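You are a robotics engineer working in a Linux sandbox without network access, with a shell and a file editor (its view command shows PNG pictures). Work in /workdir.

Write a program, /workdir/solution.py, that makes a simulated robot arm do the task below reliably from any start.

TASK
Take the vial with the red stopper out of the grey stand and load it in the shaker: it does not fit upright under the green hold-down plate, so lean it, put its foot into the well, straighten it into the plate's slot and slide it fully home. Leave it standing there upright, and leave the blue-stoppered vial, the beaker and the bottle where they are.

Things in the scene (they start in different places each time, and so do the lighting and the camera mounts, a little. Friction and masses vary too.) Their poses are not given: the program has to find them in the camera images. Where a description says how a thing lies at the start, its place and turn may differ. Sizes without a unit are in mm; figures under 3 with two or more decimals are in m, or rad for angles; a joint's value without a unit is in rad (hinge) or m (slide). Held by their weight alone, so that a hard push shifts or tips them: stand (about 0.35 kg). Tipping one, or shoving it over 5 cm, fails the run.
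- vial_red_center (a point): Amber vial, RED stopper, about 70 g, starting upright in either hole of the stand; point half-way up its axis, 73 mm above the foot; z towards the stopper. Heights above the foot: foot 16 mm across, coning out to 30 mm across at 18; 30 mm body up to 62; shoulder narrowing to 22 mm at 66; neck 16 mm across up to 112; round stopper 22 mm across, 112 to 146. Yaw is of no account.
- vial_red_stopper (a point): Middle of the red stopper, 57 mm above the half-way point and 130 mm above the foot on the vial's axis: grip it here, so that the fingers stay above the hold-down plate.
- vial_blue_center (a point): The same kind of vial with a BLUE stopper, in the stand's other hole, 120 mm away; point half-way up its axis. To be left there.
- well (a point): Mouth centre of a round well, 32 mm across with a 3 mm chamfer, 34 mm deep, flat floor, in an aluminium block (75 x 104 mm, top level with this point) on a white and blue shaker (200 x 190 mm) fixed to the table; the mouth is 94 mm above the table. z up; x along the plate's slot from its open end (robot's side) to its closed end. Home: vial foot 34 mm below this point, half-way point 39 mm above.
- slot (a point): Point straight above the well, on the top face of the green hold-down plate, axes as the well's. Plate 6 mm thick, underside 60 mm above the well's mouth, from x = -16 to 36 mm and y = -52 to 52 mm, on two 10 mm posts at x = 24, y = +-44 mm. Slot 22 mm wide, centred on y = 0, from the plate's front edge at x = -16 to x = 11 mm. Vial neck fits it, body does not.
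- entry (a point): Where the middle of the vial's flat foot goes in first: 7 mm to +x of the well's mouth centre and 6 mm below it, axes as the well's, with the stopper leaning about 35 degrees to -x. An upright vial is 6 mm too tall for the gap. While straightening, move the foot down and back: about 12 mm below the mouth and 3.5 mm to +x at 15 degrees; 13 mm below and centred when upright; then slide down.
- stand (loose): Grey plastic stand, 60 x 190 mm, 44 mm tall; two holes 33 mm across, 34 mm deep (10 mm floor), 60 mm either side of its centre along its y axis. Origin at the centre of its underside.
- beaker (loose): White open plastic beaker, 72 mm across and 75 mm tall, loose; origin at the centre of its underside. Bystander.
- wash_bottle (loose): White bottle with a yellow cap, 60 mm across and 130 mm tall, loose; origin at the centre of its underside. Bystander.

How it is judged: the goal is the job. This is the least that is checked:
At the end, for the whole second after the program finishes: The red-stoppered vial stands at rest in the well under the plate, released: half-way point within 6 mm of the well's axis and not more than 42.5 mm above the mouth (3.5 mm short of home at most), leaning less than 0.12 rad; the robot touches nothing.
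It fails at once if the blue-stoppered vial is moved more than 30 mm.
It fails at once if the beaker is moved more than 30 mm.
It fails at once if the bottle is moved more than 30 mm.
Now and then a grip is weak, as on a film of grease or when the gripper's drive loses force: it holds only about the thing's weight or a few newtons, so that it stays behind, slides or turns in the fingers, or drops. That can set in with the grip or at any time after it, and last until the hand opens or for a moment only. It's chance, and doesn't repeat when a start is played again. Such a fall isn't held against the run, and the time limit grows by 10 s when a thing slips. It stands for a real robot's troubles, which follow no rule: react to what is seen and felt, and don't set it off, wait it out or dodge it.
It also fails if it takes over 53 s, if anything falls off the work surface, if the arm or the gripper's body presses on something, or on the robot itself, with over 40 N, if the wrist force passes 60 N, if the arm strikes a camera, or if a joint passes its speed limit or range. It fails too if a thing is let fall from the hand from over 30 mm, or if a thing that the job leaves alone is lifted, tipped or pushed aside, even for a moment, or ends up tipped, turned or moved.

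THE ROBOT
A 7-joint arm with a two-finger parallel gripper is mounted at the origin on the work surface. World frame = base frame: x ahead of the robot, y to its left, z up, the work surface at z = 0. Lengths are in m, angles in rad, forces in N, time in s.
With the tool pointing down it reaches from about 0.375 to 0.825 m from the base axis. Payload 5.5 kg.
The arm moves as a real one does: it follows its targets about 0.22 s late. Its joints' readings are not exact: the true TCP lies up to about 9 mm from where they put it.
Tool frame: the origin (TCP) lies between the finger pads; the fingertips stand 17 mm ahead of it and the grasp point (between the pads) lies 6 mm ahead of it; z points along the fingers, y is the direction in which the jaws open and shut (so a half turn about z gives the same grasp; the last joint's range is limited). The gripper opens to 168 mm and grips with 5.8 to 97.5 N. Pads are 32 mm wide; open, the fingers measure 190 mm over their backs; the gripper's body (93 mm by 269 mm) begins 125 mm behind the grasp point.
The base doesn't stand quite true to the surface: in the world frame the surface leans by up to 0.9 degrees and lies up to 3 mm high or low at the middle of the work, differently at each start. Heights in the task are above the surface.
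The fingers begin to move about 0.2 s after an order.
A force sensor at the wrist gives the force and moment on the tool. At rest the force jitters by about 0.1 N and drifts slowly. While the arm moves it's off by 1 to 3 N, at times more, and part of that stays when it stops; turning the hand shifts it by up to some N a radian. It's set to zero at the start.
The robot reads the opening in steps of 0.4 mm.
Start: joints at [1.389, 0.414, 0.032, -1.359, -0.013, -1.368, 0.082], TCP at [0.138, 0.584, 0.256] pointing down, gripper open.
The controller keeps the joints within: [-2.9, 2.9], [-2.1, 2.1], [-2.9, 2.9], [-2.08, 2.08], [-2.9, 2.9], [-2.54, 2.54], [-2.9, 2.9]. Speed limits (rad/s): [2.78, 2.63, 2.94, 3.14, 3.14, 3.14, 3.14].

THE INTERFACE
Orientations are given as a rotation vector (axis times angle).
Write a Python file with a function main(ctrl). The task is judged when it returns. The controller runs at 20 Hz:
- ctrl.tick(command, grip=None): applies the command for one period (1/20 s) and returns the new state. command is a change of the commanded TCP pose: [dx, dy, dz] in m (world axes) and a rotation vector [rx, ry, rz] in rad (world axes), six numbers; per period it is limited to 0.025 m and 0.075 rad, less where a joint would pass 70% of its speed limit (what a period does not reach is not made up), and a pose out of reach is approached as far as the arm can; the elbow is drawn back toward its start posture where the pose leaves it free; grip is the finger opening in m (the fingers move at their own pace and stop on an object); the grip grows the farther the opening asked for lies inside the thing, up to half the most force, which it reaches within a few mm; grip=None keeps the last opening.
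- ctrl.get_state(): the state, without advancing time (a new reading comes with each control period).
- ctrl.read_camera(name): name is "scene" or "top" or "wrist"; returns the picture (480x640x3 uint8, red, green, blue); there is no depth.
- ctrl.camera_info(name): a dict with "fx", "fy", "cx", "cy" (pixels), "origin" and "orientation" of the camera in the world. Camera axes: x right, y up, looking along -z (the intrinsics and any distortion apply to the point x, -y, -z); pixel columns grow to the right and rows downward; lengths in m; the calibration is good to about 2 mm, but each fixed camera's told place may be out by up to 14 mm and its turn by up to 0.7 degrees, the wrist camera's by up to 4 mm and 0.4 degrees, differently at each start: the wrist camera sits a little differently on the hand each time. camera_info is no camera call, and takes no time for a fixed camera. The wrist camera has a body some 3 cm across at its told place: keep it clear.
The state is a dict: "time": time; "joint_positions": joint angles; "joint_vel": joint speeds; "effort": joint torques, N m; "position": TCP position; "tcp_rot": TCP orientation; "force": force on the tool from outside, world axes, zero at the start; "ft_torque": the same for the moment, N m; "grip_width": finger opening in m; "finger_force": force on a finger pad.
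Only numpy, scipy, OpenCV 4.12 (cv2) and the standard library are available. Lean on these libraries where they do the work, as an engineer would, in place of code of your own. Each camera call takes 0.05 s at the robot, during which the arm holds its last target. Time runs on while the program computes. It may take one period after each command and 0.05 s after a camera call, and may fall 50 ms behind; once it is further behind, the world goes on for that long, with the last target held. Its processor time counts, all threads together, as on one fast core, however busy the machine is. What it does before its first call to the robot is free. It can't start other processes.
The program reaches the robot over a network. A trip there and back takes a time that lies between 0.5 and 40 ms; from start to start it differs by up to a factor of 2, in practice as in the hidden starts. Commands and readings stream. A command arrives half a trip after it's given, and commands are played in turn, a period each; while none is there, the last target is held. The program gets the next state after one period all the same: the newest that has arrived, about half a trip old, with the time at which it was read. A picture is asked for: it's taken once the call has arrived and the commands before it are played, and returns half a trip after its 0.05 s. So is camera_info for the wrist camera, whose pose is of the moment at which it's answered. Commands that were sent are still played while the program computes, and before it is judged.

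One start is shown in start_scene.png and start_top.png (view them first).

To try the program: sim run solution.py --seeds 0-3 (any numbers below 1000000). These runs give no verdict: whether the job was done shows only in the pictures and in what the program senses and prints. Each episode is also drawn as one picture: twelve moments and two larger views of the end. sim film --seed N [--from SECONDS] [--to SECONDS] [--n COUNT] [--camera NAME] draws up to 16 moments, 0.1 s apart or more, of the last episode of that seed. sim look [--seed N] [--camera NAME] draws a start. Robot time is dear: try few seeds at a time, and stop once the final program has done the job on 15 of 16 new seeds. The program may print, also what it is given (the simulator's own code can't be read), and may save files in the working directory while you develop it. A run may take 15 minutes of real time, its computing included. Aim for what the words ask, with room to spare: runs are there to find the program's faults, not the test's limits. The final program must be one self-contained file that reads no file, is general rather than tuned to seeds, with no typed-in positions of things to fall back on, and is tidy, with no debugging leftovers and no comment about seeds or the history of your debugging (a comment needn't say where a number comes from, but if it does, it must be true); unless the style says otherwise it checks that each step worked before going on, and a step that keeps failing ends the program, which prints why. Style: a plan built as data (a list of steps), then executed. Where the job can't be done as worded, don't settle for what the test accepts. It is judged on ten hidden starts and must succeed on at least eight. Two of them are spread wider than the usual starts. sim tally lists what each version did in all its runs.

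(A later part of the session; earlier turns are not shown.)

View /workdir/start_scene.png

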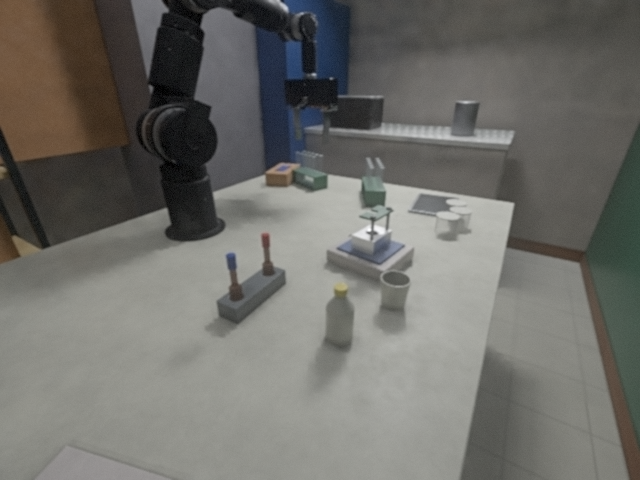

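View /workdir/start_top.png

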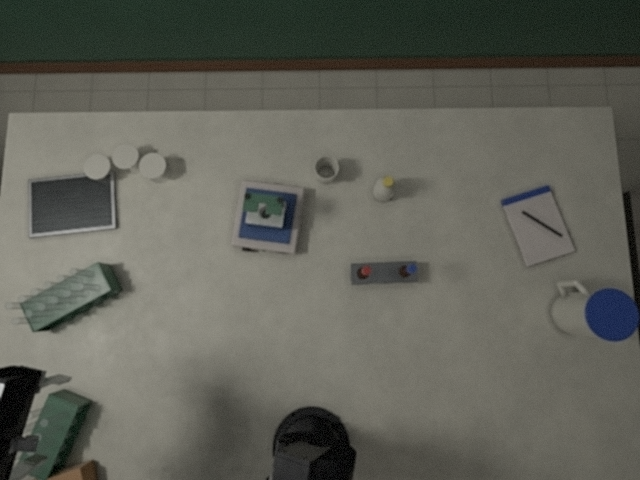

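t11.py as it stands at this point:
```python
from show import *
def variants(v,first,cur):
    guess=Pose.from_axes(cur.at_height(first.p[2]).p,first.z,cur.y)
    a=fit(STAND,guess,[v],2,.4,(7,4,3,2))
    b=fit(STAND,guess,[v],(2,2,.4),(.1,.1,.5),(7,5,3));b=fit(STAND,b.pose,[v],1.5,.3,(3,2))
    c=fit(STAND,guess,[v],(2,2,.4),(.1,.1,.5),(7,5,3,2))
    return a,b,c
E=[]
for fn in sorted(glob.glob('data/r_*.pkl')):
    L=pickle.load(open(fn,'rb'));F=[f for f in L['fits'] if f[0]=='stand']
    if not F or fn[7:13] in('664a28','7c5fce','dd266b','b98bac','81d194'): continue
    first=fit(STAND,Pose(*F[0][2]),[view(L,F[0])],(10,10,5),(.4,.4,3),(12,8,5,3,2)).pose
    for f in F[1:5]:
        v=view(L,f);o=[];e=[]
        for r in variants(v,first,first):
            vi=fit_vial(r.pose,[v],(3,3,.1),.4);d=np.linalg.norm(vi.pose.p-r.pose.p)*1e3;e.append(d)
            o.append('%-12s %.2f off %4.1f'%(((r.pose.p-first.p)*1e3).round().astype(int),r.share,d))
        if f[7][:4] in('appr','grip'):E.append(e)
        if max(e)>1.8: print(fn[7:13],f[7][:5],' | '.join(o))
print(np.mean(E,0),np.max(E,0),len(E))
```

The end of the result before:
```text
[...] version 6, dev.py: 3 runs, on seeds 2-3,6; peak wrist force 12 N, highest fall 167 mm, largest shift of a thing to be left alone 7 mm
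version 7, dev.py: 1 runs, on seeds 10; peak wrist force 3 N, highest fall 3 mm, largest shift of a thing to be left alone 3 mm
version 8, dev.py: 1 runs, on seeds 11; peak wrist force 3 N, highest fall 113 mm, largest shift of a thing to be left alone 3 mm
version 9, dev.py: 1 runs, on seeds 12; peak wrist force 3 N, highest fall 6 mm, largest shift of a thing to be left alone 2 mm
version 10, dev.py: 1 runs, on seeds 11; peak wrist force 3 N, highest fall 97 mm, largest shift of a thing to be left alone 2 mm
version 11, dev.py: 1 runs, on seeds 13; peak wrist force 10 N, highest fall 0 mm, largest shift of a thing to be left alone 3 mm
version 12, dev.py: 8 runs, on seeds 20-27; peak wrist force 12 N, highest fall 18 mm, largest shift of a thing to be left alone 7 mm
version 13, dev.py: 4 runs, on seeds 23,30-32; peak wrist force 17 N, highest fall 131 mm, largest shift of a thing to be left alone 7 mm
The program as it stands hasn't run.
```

```bash
cd /workdir && cat wrap.txt; cat t10.py; cat ticks.py; cat show.py; ls -lt data | head -40
```

```text

# ======== development wrapper
import pickle, os, time as _t, traceback
np.set_printoptions(precision=1,suppress=True,linewidth=200)
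_LASTP=None;_main=main;_fit=fit;_LOG=dict(ticks=[],pics=[],fits=[],marks=[]);VERB=int('@V@')
def _F(*specs):
    def f(s,g):
        if not hasattr(s,'spec'): s.spec=specs[int(s.c.camera_info('top')['origin'][0]*1e6)%len(specs)];print('FAULT',s.spec)
        name,delay,w,dur=s.spec
        if not s.fired and s.step.startswith(name) and s.t-s.t0>delay: s.fired=s.t
        if s.fired and g!=SHUT: s.fired=-99
        return w*1e-3 if s.fired and s.t-s.fired<dur else g
    return f
FAULT=@F@
class _C:
    def __init__(s,c): s.c=c;s.t=0;s.step='';s.t0=0;s.fired=0
    def get_state(s): return s.c.get_state()
    def camera_info(s,n): return s.c.camera_info(n)
    def tick(s,cmd,g=None):
        if FAULT: g=FAULT(s,g)
        st=s.c.tick(cmd,g);s.t=st['time'];_LOG['ticks'].append((np.array(cmd),g,st,s.step));return st
    def read_camera(s,n):
        im=s.c.read_camera(n);_LOG['pics'].append((n,cv2.imencode('.png',im)[1],s.c.get_state(),s.step));return im
def fit(model,guess,views,dm,dd,reaches=(8,5,3,2),frame=Pose()):
    r=_fit(model,guess,views,dm,dd,reaches,frame);nm={id(SHAKER):'shaker',id(VIAL):'vial',id(STAND):'stand',id(FULL_STAND):'stand',id(VIAL_IN_FINGERS):'held',id(VIAL_FROM_FOOT):'foot'}.get(id(model),'pads')
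    T=lambda p:(p.p,p.R)
    _LOG['fits'].append((nm,len(_LOG['pics'])-1,T(guess),T(r.pose),T(frame),T(views[-1].pose),r.share,_CC.step))
    d=r.pose.minus(guess)
    global _LASTP
    key=(nm,len(_LOG['pics']));rep=key==_LASTP;_LASTP=key
    if VERB>1 and not rep: print('    %-6s p'%nm,(frame*r.pose).p*1e3,'d',d[:3]*1e3,np.degrees(d[3:]),'%d %.2f'%(r.confirmed,r.share))
    return r
def _wrap(st):
    def act(job,*a):
        _CC.step=st.name;_CC.t0=_CC.t;n=len(_LOG['ticks']);nf=len(_LOG['fits'])
        if VERB>1: print('%.1f %s'%(_CC.t,st.name))
        try: return st.action(job,*a)
        finally:
            S=[t[2] for t in _LOG['ticks'][n:]]
            if S and VERB==1:
                F=np.array([s['force'] for s in S])-job.arm.zero;print('%.1f %-28s'%(_CC.t0,st.name),'Fmax',F[np.linalg.norm(F,axis=1).argmax()],*(('give',job.arm.given*1e3,'foot',job.held_in_well_frame()[1]) if job.arm.carrying else ()),'shares',' '.join('%s %.2f'%(k,max(f[6] for f in _LOG['fits'][nf:] if f[0]==k)) for k in sorted({f[0] for f in _LOG['fits'][nf:]})))
            if S and VERB>1:
                F=np.array([s['force'] for s in S])-job.arm.zero;print('    Fmax',F[np.linalg.norm(F,axis=1).argmax()],'end',F[-1],'give',job.arm.given*1e3,'foot',job.held_in_well_frame()[1] if job.arm.carrying else '','w %.1f ff %.1f'%(S[-1]['grip_width']*1e3,S[-1]['finger_force']),'q',np.array2string(S[-1]['joint_positions'],precision=2))
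    return st._replace(action=act)
for _k in PLANS: PLANS[_k]=[_wrap(s) for s in PLANS[_k]]
def main(ctrl):
    global _CC
    _CC=_C(ctrl);_LOG['info']={n:ctrl.camera_info(n) for n in('top','scene')}
    try: _main(_CC)
    except BaseException: print(traceback.format_exc()[-600:])
    name='data/r_%s.pkl'%os.urandom(3).hex();print('end %.1f'%_CC.t,name);pickle.dump(_LOG,open(name,'wb'))
from show import *
for fn in sorted(glob.glob('data/r_*.pkl')):
    L=pickle.load(open(fn,'rb'));F=[f for f in L['fits'] if f[0]=='stand']
    if not F: continue
    j=Job.__new__(Job);r=fit(FULL_STAND,Pose(*F[0][2]),[view(L,F[0])],10,(.5,.5,3),(10,6,4,3,2));j.stand=r.pose;out=[];j.untouched=True
    for f in F[1:]:
        v=view(L,f)
        if f[7].startswith('stand'): j.measure_stand(v);out.append('S%s'%((j.stand.p-r.pose.p)*1e3).round().astype(int));continue
        vi=j.vial_in_stand(v);old=[g for g in L['fits'] if g[1]==f[1] and g[0]=='vial'][0];old=Pose(*old[4])*Pose(*old[3])
        out.append('%s%s'%(((j.stand.p-r.pose.p)*1e3).round().astype(int),'-' if vi is None else '(%.1f,%.1f°)'%(np.linalg.norm(vi.p-j.stand.p)*1e3,angle_between(vi.z,j.stand.z)/DEG)))
        if f[7].startswith('grip'): j.untouched=False;out.append('dz %.1f'%((vi.p-old.p)[2]*1e3))
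    print(fn[7:13],round(r.share,2),'%.1f'%((r.pose.p-F[0][2][0])[2]*1e3),' '.join(out))
from show import *
L=load(sys.argv[1]);t0,t1=map(float,sys.argv[2:4]);s=L['ticks'][0][2];T=None
d=pickle.load(open(glob.glob('data/p0*')[0],'rb'))
s=L['pics'][0][2];T=Pose.from_rotvec(s['position'],s['tcp_rot'])
for c,g,s,st in L['ticks']:
    T=T.plus(c);P=Pose.from_rotvec(s['position'],s['tcp_rot'])
    if t0<=s['time']<=t1:
        e=P.minus(T);print('%.2f'%s['time'],st[:10],'cmd',T.p*1e3,'act',P.p*1e3,'rot',np.degrees(e[3:]),'F',s['force'],'M',s['ft_torque']*10,'%.1f %.1f'%(s['grip_width']*1e3,s['finger_force']),'q3 %.2f'%s['joint_positions'][2])
import sys,pickle,glob
from solution import *
import solution as S
np.set_printoptions(precision=1,suppress=True,linewidth=200)
WI=dict(fx=353.52570913913723,fy=353.52570913913723,cx=319.26054544417894,cy=235.94143597743036)
def load(n): return pickle.load(open(f'data/r_{n}.pkl','rb'))
def view(L,f): return View(cv2.imdecode(L['pics'][f[1]][1],1),WI,Pose(*f[5]))
def draw(v,items,sc=3,size=210):
    out=[]
    for M,p in items:
        X,n,c=outline(M,p,v);px=v.project(p(X));out.append((px,n,find_edges(v,px,n,c,3)))
    px=np.vstack([o[0] for o in out]);c0=np.clip(((px.min(0)+px.max(0))/2).astype(int)-size//2,0,[640-size,480-size])
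    im=cv2.resize(np.clip(v.rgb[c0[1]:c0[1]+size,c0[0]:c0[0]+size,::-1],0,255).astype(np.uint8),None,fx=sc,fy=sc,interpolation=cv2.INTER_CUBIC)
    f=lambda q:tuple(((q-c0+.5)*sc).astype(int).tolist())
    for px,n,g in out:
      for a,b,e in zip(px,n,g):
        if np.isfinite(e): cv2.line(im,f(a),f(a+b*e*4),(0,255,255),1);cv2.circle(im,f(a),1,(255,255,0),-1)
        else: cv2.circle(im,f(a),1,(255,0,255),-1)
    return im
def sheet(o,cols=3,name='m.png'):
    o=o+[o[0]*0]*(-len(o)%cols);cv2.imwrite(name,np.vstack([np.hstack(o[i:i+cols]) for i in range(0,len(o),cols)]))
if __name__=="__main__":
    L=load(sys.argv[1]);o=[]
    for f in L['fits']:
        if f[0] in sys.argv[3].split(','):
            im=draw(view(L,f),[(dict(vial=VIAL,held=VIAL_IN_FINGERS,stand=STAND,shaker=SHAKER,foot=VIAL_FROM_FOOT)[f[0]],Pose(*f[4])*Pose(*f[3]))],*((2,320) if f[0] in('stand','shaker') else (3,213)));im=cv2.resize(im,(640,640));cv2.putText(im,f[7],(5,20),0,.7,(0,0,255),2);o.append(im)
    a=int(sys.argv[2]) if len(sys.argv)>2 else 0
    sheet(o[a:a+9])
total 269736
-rw-r--r-- 1 agent agent 13966459 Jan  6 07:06 r_c250f8.pkl
-rw-r--r-- 1 agent agent 14722557 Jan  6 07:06 r_24bcca.pkl
-rw-r--r-- 1 agent agent 10857050 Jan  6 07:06 r_7eb02e.pkl
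-rw-r--r-- 1 agent agent  9858478 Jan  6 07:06 r_9eeb90.pkl
-rw-r--r-- 1 agent agent  7066394 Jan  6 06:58 r_bff5f5.pkl
-rw-r--r-- 1 agent agent 19387740 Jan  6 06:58 r_2f3dc7.pkl
-rw-r--r-- 1 agent agent  6936381 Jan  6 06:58 r_9a293d.pkl
-rw-r--r-- 1 agent agent  8675621 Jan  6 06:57 r_bcefaf.pkl
-rw-r--r-- 1 agent agent  7116824 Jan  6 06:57 r_859b4d.pkl
-rw-r--r-- 1 agent agent  8411619 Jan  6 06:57 r_47733b.pkl
-rw-r--r-- 1 agent agent  7242742 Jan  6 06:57 r_231994.pkl
-rw-r--r-- 1 agent agent  7204749 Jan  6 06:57 r_6ef29a.pkl
-rw-r--r-- 1 agent agent 12236932 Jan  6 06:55 r_82935e.pkl
-rw-r--r-- 1 agent agent 12276728 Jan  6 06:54 r_2d15cd.pkl
-rw-r--r-- 1 agent agent  6316588 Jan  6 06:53 r_2499ac.pkl
-rw-r--r-- 1 agent agent  6584909 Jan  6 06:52 r_dd266b.pkl
-rw-r--r-- 1 agent agent  6051583 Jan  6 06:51 r_67b21b.pkl
-rw-r--r-- 1 agent agent  8999314 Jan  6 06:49 r_81d194.pkl
-rw-r--r-- 1 agent agent  9222861 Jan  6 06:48 r_34291a.pkl
-rw-r--r-- 1 agent agent  7215100 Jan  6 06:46 r_2383bd.pkl
-rw-r--r-- 1 agent agent  7029046 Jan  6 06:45 r_0b6f3d.pkl
-rw-r--r-- 1 agent agent  8496026 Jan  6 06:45 r_0bd57d.pkl
-rw-r--r-- 1 agent agent  7058983 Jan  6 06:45 r_64b924.pkl
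-rw-r--r-- 1 agent agent  7034117 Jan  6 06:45 r_b98bac.pkl
-rw-r--r-- 1 agent agent  7094682 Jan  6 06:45 r_cdea7f.pkl
-rw-r--r-- 1 agent agent  6550949 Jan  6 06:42 r_664a28.pkl
-rw-r--r-- 1 agent agent  6649359 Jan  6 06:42 r_c46e9d.pkl
-rw-r--r-- 1 agent agent  7480458 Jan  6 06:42 r_7c5fce.pkl
-rw-r--r-- 1 agent agent  6090357 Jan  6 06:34 r_c98d99.pkl
-rw-r--r-- 1 agent agent  4480893 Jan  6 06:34 r_479c62.pkl
-rw-r--r-- 1 agent agent  4731449 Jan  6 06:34 r_b99506.pkl
-rw-r--r-- 1 agent agent 10319692 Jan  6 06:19 p1_1799216377.pkl
-rw-r--r-- 1 agent agent  2766265 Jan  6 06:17 p0_1799216241659.pkl
```

```bash
cd /workdir && cat > t11.py <<'E'
from show import *
for n in sys.argv[1:]:
    L=load(n);print(n)
    s0=L['pics'][0][2];T=Pose.from_rotvec(s0['position'],s0['tcp_rot']);k=0;F0=None
    for c,g,s,st in L['ticks']:
        T=T.plus(c);P=Pose.from_rotvec(s['position'],s['tcp_rot'])
        if st.startswith('carry'): break
        if (st.startswith('grip') and g<0.04) or st.startswith('raise') or (st.startswith('lift') and P.p[2]<0.2):
            if F0 is None: F0=s['force'];P0=P
            e=P.minus(P0)
            print('%.2f'%s['time'],st[:5],'dcmd',(T.p-P0.p)*1e3,'dact',e[:3]*1e3,'rot',np.degrees(e[3:]),'F(tool)',(s['force']-F0),'y %.1f'%((s['force']-F0)@P.y),'%.1f %.1f'%(s['grip_width']*1e3,s['finger_force']))
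E
python3 t11.py 6ef29a 231994
```

```text
6ef29a
7.57 grip  dcmd [0.4 0.7 0.5] dact [0. 0. 0.] rot [0. 0. 0.] F(tool) [0. 0. 0.] y 0.0 49.9 0.0
7.62 grip  dcmd [0.4 0.7 0.5] dact [0.2 0.5 0. ] rot [ 0. -0.  0.] F(tool) [-0.2  0.5 -0. ] y -0.5 49.9 0.0
7.67 grip  dcmd [0.4 0.7 0.5] dact [0.5 0.7 0.2] rot [ 0.  -0.1  0. ] F(tool) [ 0.4  0.4 -0.1] y -0.5 49.9 0.0
7.72 grip  dcmd [0.4 0.7 0.5] dact [0.8 0.9 0.4] rot [ 0.  -0.1  0.1] F(tool) [ 0.2  0.4 -0.3] y -0.4 49.9 0.0
7.77 grip  dcmd [0.4 0.7 0.5] dact [1.  1.  0.5] rot [ 0.  -0.1  0.1] F(tool) [0.3 0.4 0.2] y -0.4 45.2 0.0
7.82 grip  dcmd [0.4 0.7 0.5] dact [1.1 1.  0.6] rot [ 0.  -0.1  0.1] F(tool) [ 0.2  0.4 -0.2] y -0.5 36.6 0.0
7.87 grip  dcmd [0.4 0.7 0.5] dact [1.1 1.  0.7] rot [ 0.  -0.1  0.1] F(tool) [0.3 0.5 0. ] y -0.5 29.1 0.0
7.92 grip  dcmd [0.4 0.7 0.5] dact [1.1 0.9 0.7] rot [ 0.  -0.1  0.1] F(tool) [ 0.3  0.5 -0.1] y -0.5 25.1 0.0
7.97 grip  dcmd [0.4 0.7 0.5] dact [1.1 0.9 0.7] rot [ 0.  -0.1  0.1] F(tool) [ 0.2  0.6 -0.1] y -0.6 22.6 0.0
8.02 grip  dcmd [0.4 0.7 0.5] dact [1.1 0.9 0.7] rot [ 0.  -0.1  0.1] F(tool) [0.3 0.6 0.5] y -0.6 21.2 48.8
8.07 grip  dcmd [0.4 0.7 0.5] dact [1.1 0.9 0.7] rot [ 0.  -0.1  0.1] F(tool) [0.1 0.4 0.5] y -0.4 21.2 48.7
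8.12 grip  dcmd [0.4 0.7 0.5] dact [1.1 0.9 0.7] rot [-0.  -0.1  0.1] F(tool) [0.2 0.6 0.3] y -0.6 21.2 48.7
8.17 grip  dcmd [0.4 0.7 0.5] dact [1.1 0.9 0.7] rot [-0.  -0.1  0.1] F(tool) [0.3 0.6 0.4] y -0.7 21.2 48.7
8.22 grip  dcmd [0.4 0.7 0.5] dact [1.1 0.9 0.7] rot [-0.  -0.1  0.1] F(tool) [0.1 0.5 0.4] y -0.5 21.2 48.7
8.27 grip  dcmd [0.4 0.7 0.5] dact [1.1 0.9 0.7] rot [-0.  -0.1  0.1] F(tool) [0.2 0.6 0.4] y -0.6 21.2 48.7
8.32 raise dcmd [0.4 0.7 1. ] dact [1.1 0.9 0.7] rot [-0.  -0.1  0.1] F(tool) [0.4 0.6 0.3] y -0.6 21.2 48.7
8.37 raise dcmd [0.4 0.7 3.3] dact [1.1 0.9 0.7] rot [-0.  -0.1  0.1] F(tool) [ 0.2  0.5 -0.6] y -0.5 21.2 48.7
8.42 raise dcmd [0.4 0.7 7.8] dact [1.2 0.8 0.8] rot [-0.  -0.1  0.1] F(tool) [ 0.8  0.1 -1.3] y -0.2 21.2 48.7
8.47 raise dcmd [ 0.4  0.7 13.2] dact [0.8 0.9 1.5] rot [-0.  -0.1  0.1] F(tool) [ 0.4 -0.4 -1.5] y 0.3 21.2 48.7
8.52 raise dcmd [ 0.4  0.7 17.7] dact [-0.4  1.2  2.9] rot [0.  0.1 0.2] F(tool) [ 0.3 -0.  -1.4] y -0.0 21.2 48.7
8.57 raise dcmd [ 0.4  0.7 20. ] dact [-1.4  1.5  5.3] rot [0.1 0.2 0.2] F(tool) [ 1.   0.3 -2.3] y -0.5 21.2 48.7
8.62 raise dcmd [ 0.4  0.7 20.5] dact [-1.6  1.5  8.6] rot [0.1 0.2 0.2] F(tool) [ 0.3  0.  -1.9] y -0.1 21.2 48.7
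8.67 raise dcmd [ 0.4  0.7 20.5] dact [-1.   1.4 12.3] rot [0.  0.2 0.2] F(tool) [ 0.1 -0.2 -1.6] y 0.1 21.2 48.7
8.72 raise dcmd [ 0.4  0.7 20.5] dact [-0.1  1.2 15.5] rot [0.  0.  0.2] F(tool) [ 0.5  0.4 -1.2] y -0.5 21.2 48.7
8.77 raise dcmd [ 0.4  0.7 20.5] dact [ 0.5  1.  17.8] rot [-0.  -0.1  0.1] F(tool) [ 0.3  0.3 -0.9] y -0.4 21.2 48.7
8.82 raise dcmd [ 0.4  0.7 20.5] dact [ 0.7  0.9 19.2] rot [-0.  -0.1  0.1] F(tool) [ 0.   0.1 -0.8] y -0.1 21.2 48.7
8.87 raise dcmd [ 0.4  0.7 20.5] dact [ 0.6  0.9 20. ] rot [-0.  -0.1  0.1] F(tool) [ 0.1  0.3 -0.8] y -0.3 21.2 48.7
8.97 lift  dcmd [ 0.4  0.7 21.1] dact [ 0.3  1.  20.4] rot [ 0.  -0.   0.1] F(tool) [-0.   0.5 -0.9] y -0.5 21.2 48.7
9.03 lift  dcmd [ 0.4  0.7 23.4] dact [ 0.2  1.1 20.5] rot [0.  0.  0.1] F(tool) [ 0.2  0.4 -1.2] y -0.4 21.2 48.7
9.07 lift  dcmd [ 0.4  0.7 28.6] dact [ 0.1  1.1 20.7] rot [0.  0.  0.1] F(tool) [ 0.3  0.2 -1.7] y -0.3 21.2 48.7
9.12 lift  dcmd [ 0.4  0.7 36.7] dact [-0.1  1.1 21.6] rot [0.  0.1 0.1] F(tool) [ 0.3  0.5 -1.9] y -0.5 21.2 48.7
9.18 lift  dcmd [ 0.4  0.7 46.5] dact [-0.3  1.2 23.7] rot [0.  0.1 0.1] F(tool) [ 0.5  1.2 -2.5] y -1.3 21.2 48.7
9.22 lift  dcmd [ 0.4  0.7 57. ] dact [-0.5  1.2 27.5] rot [0.  0.2 0.1] F(tool) [ 0.1  1.4 -2.8] y -1.4 21.2 48.7
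9.28 lift  dcmd [ 0.4  0.7 67.4] dact [-0.4  1.2 33.2] rot [0.  0.2 0.1] F(tool) [-0.5  0.5 -1.8] y -0.4 21.2 48.7
9.32 lift  dcmd [ 0.4  0.7 77.8] dact [-0.1  1.1 40.6] rot [0.  0.1 0.1] F(tool) [ 0.  1. -1.] y -1.0 21.2 48.7
9.38 lift  dcmd [ 0.4  0.7 88.2] dact [ 0.3  1.  49.2] rot [0.  0.1 0.1] F(tool) [ 0.1  1.2 -1.9] y -1.2 21.2 48.7
231994
7.38 grip  dcmd [-0.2 -0.5  0.8] dact [0. 0. 0.] rot [0. 0. 0.] F(tool) [0. 0. 0.] y 0.0 49.9 0.0
7.42 grip  dcmd [-0.2 -0.5  0.8] dact [-0.  -0.1 -0.1] rot [-0.  0. -0.] F(tool) [-0.3 -0.2 -0.3] y 0.2 49.9 0.0
7.47 grip  dcmd [-0.2 -0.5  0.8] dact [ 0.1 -0.2 -0.2] rot [-0.  0. -0.] F(tool) [ 0.  -0.2 -0.1] y 0.2 49.9 0.0
7.53 grip  dcmd [-0.2 -0.5  0.8] dact [ 0.1 -0.2 -0.3] rot [-0.  0.  0.] F(tool) [-0.2 -0.1  0.1] y 0.1 49.9 0.0
7.58 grip  dcmd [-0.2 -0.5  0.8] dact [ 0.1 -0.2 -0.5] rot [-0.  0.  0.] F(tool) [-0.2 -0.1 -0.2] y 0.1 45.2 0.0
7.62 grip  dcmd [-0.2 -0.5  0.8] dact [ 0.1 -0.2 -0.6] rot [-0.  0.  0.] F(tool) [-0.2 -0.2 -0.1] y 0.2 36.6 0.0
7.67 grip  dcmd [-0.2 -0.5  0.8] dact [ 0.  -0.2 -0.8] rot [-0.   0.1  0. ] F(tool) [-0.2 -0.  -0.4] y 0.0 29.1 0.0
7.72 grip  dcmd [-0.2 -0.5  0.8] dact [ 0.  -0.2 -0.9] rot [-0.   0.1  0. ] F(tool) [-0.  -0.  -0.2] y 0.0 25.1 0.0
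7.78 grip  dcmd [-0.2 -0.5  0.8] dact [ 0.  -0.2 -0.7] rot [-0.   0.1  0. ] F(tool) [-0.1  0.  -0.1] y -0.0 22.6 0.0
7.83 grip  dcmd [-0.2 -0.5  0.8] dact [ 0.1 -0.2 -0.3] rot [-0.  0.  0.] F(tool) [-0.2  0.2 -0.4] y -0.2 21.2 48.7
7.88 grip  dcmd [-0.2 -0.5  0.8] dact [ 0.2 -0.3  0.1] rot [-0. -0.  0.] F(tool) [-0.1 -0.  -0.4] y 0.0 21.2 48.7
7.92 grip  dcmd [-0.2 -0.5  0.8] dact [ 0.3 -0.3  0.5] rot [-0. -0.  0.] F(tool) [-0.1 -0.  -0.6] y 0.0 21.2 48.7
7.97 grip  dcmd [-0.2 -0.5  0.8] dact [ 0.4 -0.4  0.8] rot [-0.1 -0.1  0. ] F(tool) [-0.1 -0.2 -0.4] y 0.2 21.2 48.7
8.03 grip  dcmd [-0.2 -0.5  0.8] dact [ 0.5 -0.4  1. ] rot [-0.1 -0.1  0. ] F(tool) [-0.4  0.  -0.5] y -0.1 21.2 48.7
8.07 grip  dcmd [-0.2 -0.5  0.8] dact [ 0.5 -0.4  1.1] rot [-0.1 -0.1  0. ] F(tool) [-0.3 -0.1 -0.5] y 0.0 21.2 48.7
8.12 raise dcmd [-0.2 -0.5  1.4] dact [ 0.5 -0.4  1.2] rot [-0.1 -0.1  0. ] F(tool) [-0.2 -0.1 -0.7] y 0.1 21.2 48.7
8.18 raise dcmd [-0.2 -0.5  3.6] dact [ 0.5 -0.4  1.2] rot [-0.1 -0.1  0. ] F(tool) [-0.1  0.  -0.7] y -0.0 21.2 48.7
8.22 raise dcmd [-0.2 -0.5  8.1] dact [ 0.6 -0.4  1.4] rot [-0.1 -0.1  0. ] F(tool) [ 0.7 -0.2 -0.7] y 0.3 21.2 48.7
8.28 raise dcmd [-0.2 -0.5 13.5] dact [-0.  -0.2  1.9] rot [-0. -0.  0.] F(tool) [ 0.6 -0.  -0.9] y 0.1 21.2 48.7
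8.32 raise dcmd [-0.2 -0.5 18. ] dact [-1.4  0.1  3. ] rot [-0.   0.1  0. ] F(tool) [ 0.3 -0.4 -2.1] y 0.5 21.2 48.7
8.38 raise dcmd [-0.2 -0.5 20.3] dact [-2.4  0.3  5.1] rot [0.  0.3 0. ] F(tool) [-0.3 -0.9 -2.5] y 0.9 21.2 48.7
8.43 raise dcmd [-0.2 -0.5 20.8] dact [-2.4  0.3  8.5] rot [0.  0.3 0. ] F(tool) [-0.9 -0.4 -1.6] y 0.4 21.2 48.7
8.47 raise dcmd [-0.2 -0.5 20.8] dact [-1.7  0.2 12.3] rot [-0.   0.2  0. ] F(tool) [-0.1 -0.4 -0.8] y 0.4 21.2 48.7
8.53 raise dcmd [-0.2 -0.5 20.8] dact [-0.7 -0.1 15.7] rot [-0.  0.  0.] F(tool) [-0.  -0.7 -0.3] y 0.7 21.2 48.7
8.57 raise dcmd [-0.2 -0.5 20.8] dact [-0.1 -0.2 18.2] rot [-0.1 -0.1  0. ] F(tool) [ 0.  -0.5  0.1] y 0.5 21.2 48.7
8.62 raise dcmd [-0.2 -0.5 20.8] dact [ 0.1 -0.3 19.7] rot [-0.1 -0.1  0. ] F(tool) [0.  0.2 0. ] y -0.2 21.2 48.7
8.68 raise dcmd [-0.2 -0.5 20.8] dact [-0.  -0.3 20.4] rot [-0.1 -0.1  0. ] F(tool) [ 0.1  0.4 -0.4] y -0.4 21.2 48.7
8.78 lift  dcmd [-0.2 -0.5 21.4] dact [-0.4 -0.2 20.7] rot [-0.  0.  0.] F(tool) [-0.3 -0.2 -0.8] y 0.1 21.2 48.7
8.83 lift  dcmd [-0.2 -0.5 23.9] dact [-0.5 -0.1 20.7] rot [-0.  0.  0.] F(tool) [-0.1 -0.2 -0.8] y 0.2 21.2 48.7
8.88 lift  dcmd [-0.2 -0.5 29.3] dact [-0.6 -0.1 21. ] rot [-0.   0.1  0. ] F(tool) [-0.1 -0.5 -0.9] y 0.5 21.2 48.7
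8.93 lift  dcmd [-0.2 -0.5 37.7] dact [-0.8 -0.1 21.8] rot [-0.   0.1 -0. ] F(tool) [ 0.5 -0.2 -2. ] y 0.3 21.2 48.7
8.98 lift  dcmd [-0.2 -0.5 48. ] dact [-1.1 -0.  23.9] rot [-0.   0.2  0. ] F(tool) [ 1.5 -0.7 -2.6] y 0.9 21.2 48.7
9.03 lift  dcmd [-0.2 -0.5 58.9] dact [-1.3  0.  27.8] rot [-0.   0.2  0. ] F(tool) [-0.2  0.3 -3.2] y -0.3 21.2 48.7
9.08 lift  dcmd [-0.2 -0.5 69.7] dact [-1.2  0.  33.8] rot [-0.   0.2  0. ] F(tool) [ 0.2 -0.8 -2.6] y 0.8 21.2 48.7
9.13 lift  dcmd [-0.2 -0.5 80.6] dact [-0.8 -0.  41.6] rot [-0.   0.2  0. ] F(tool) [ 0.1 -0.2 -1.5] y 0.2 21.2 48.7
9.18 lift  dcmd [-0.2 -0.5 91.5] dact [-0.3 -0.2 50.6] rot [-0.   0.1  0. ] F(tool) [ 0.1  1.6 -1. ] y -1.6 21.2 48.7
```

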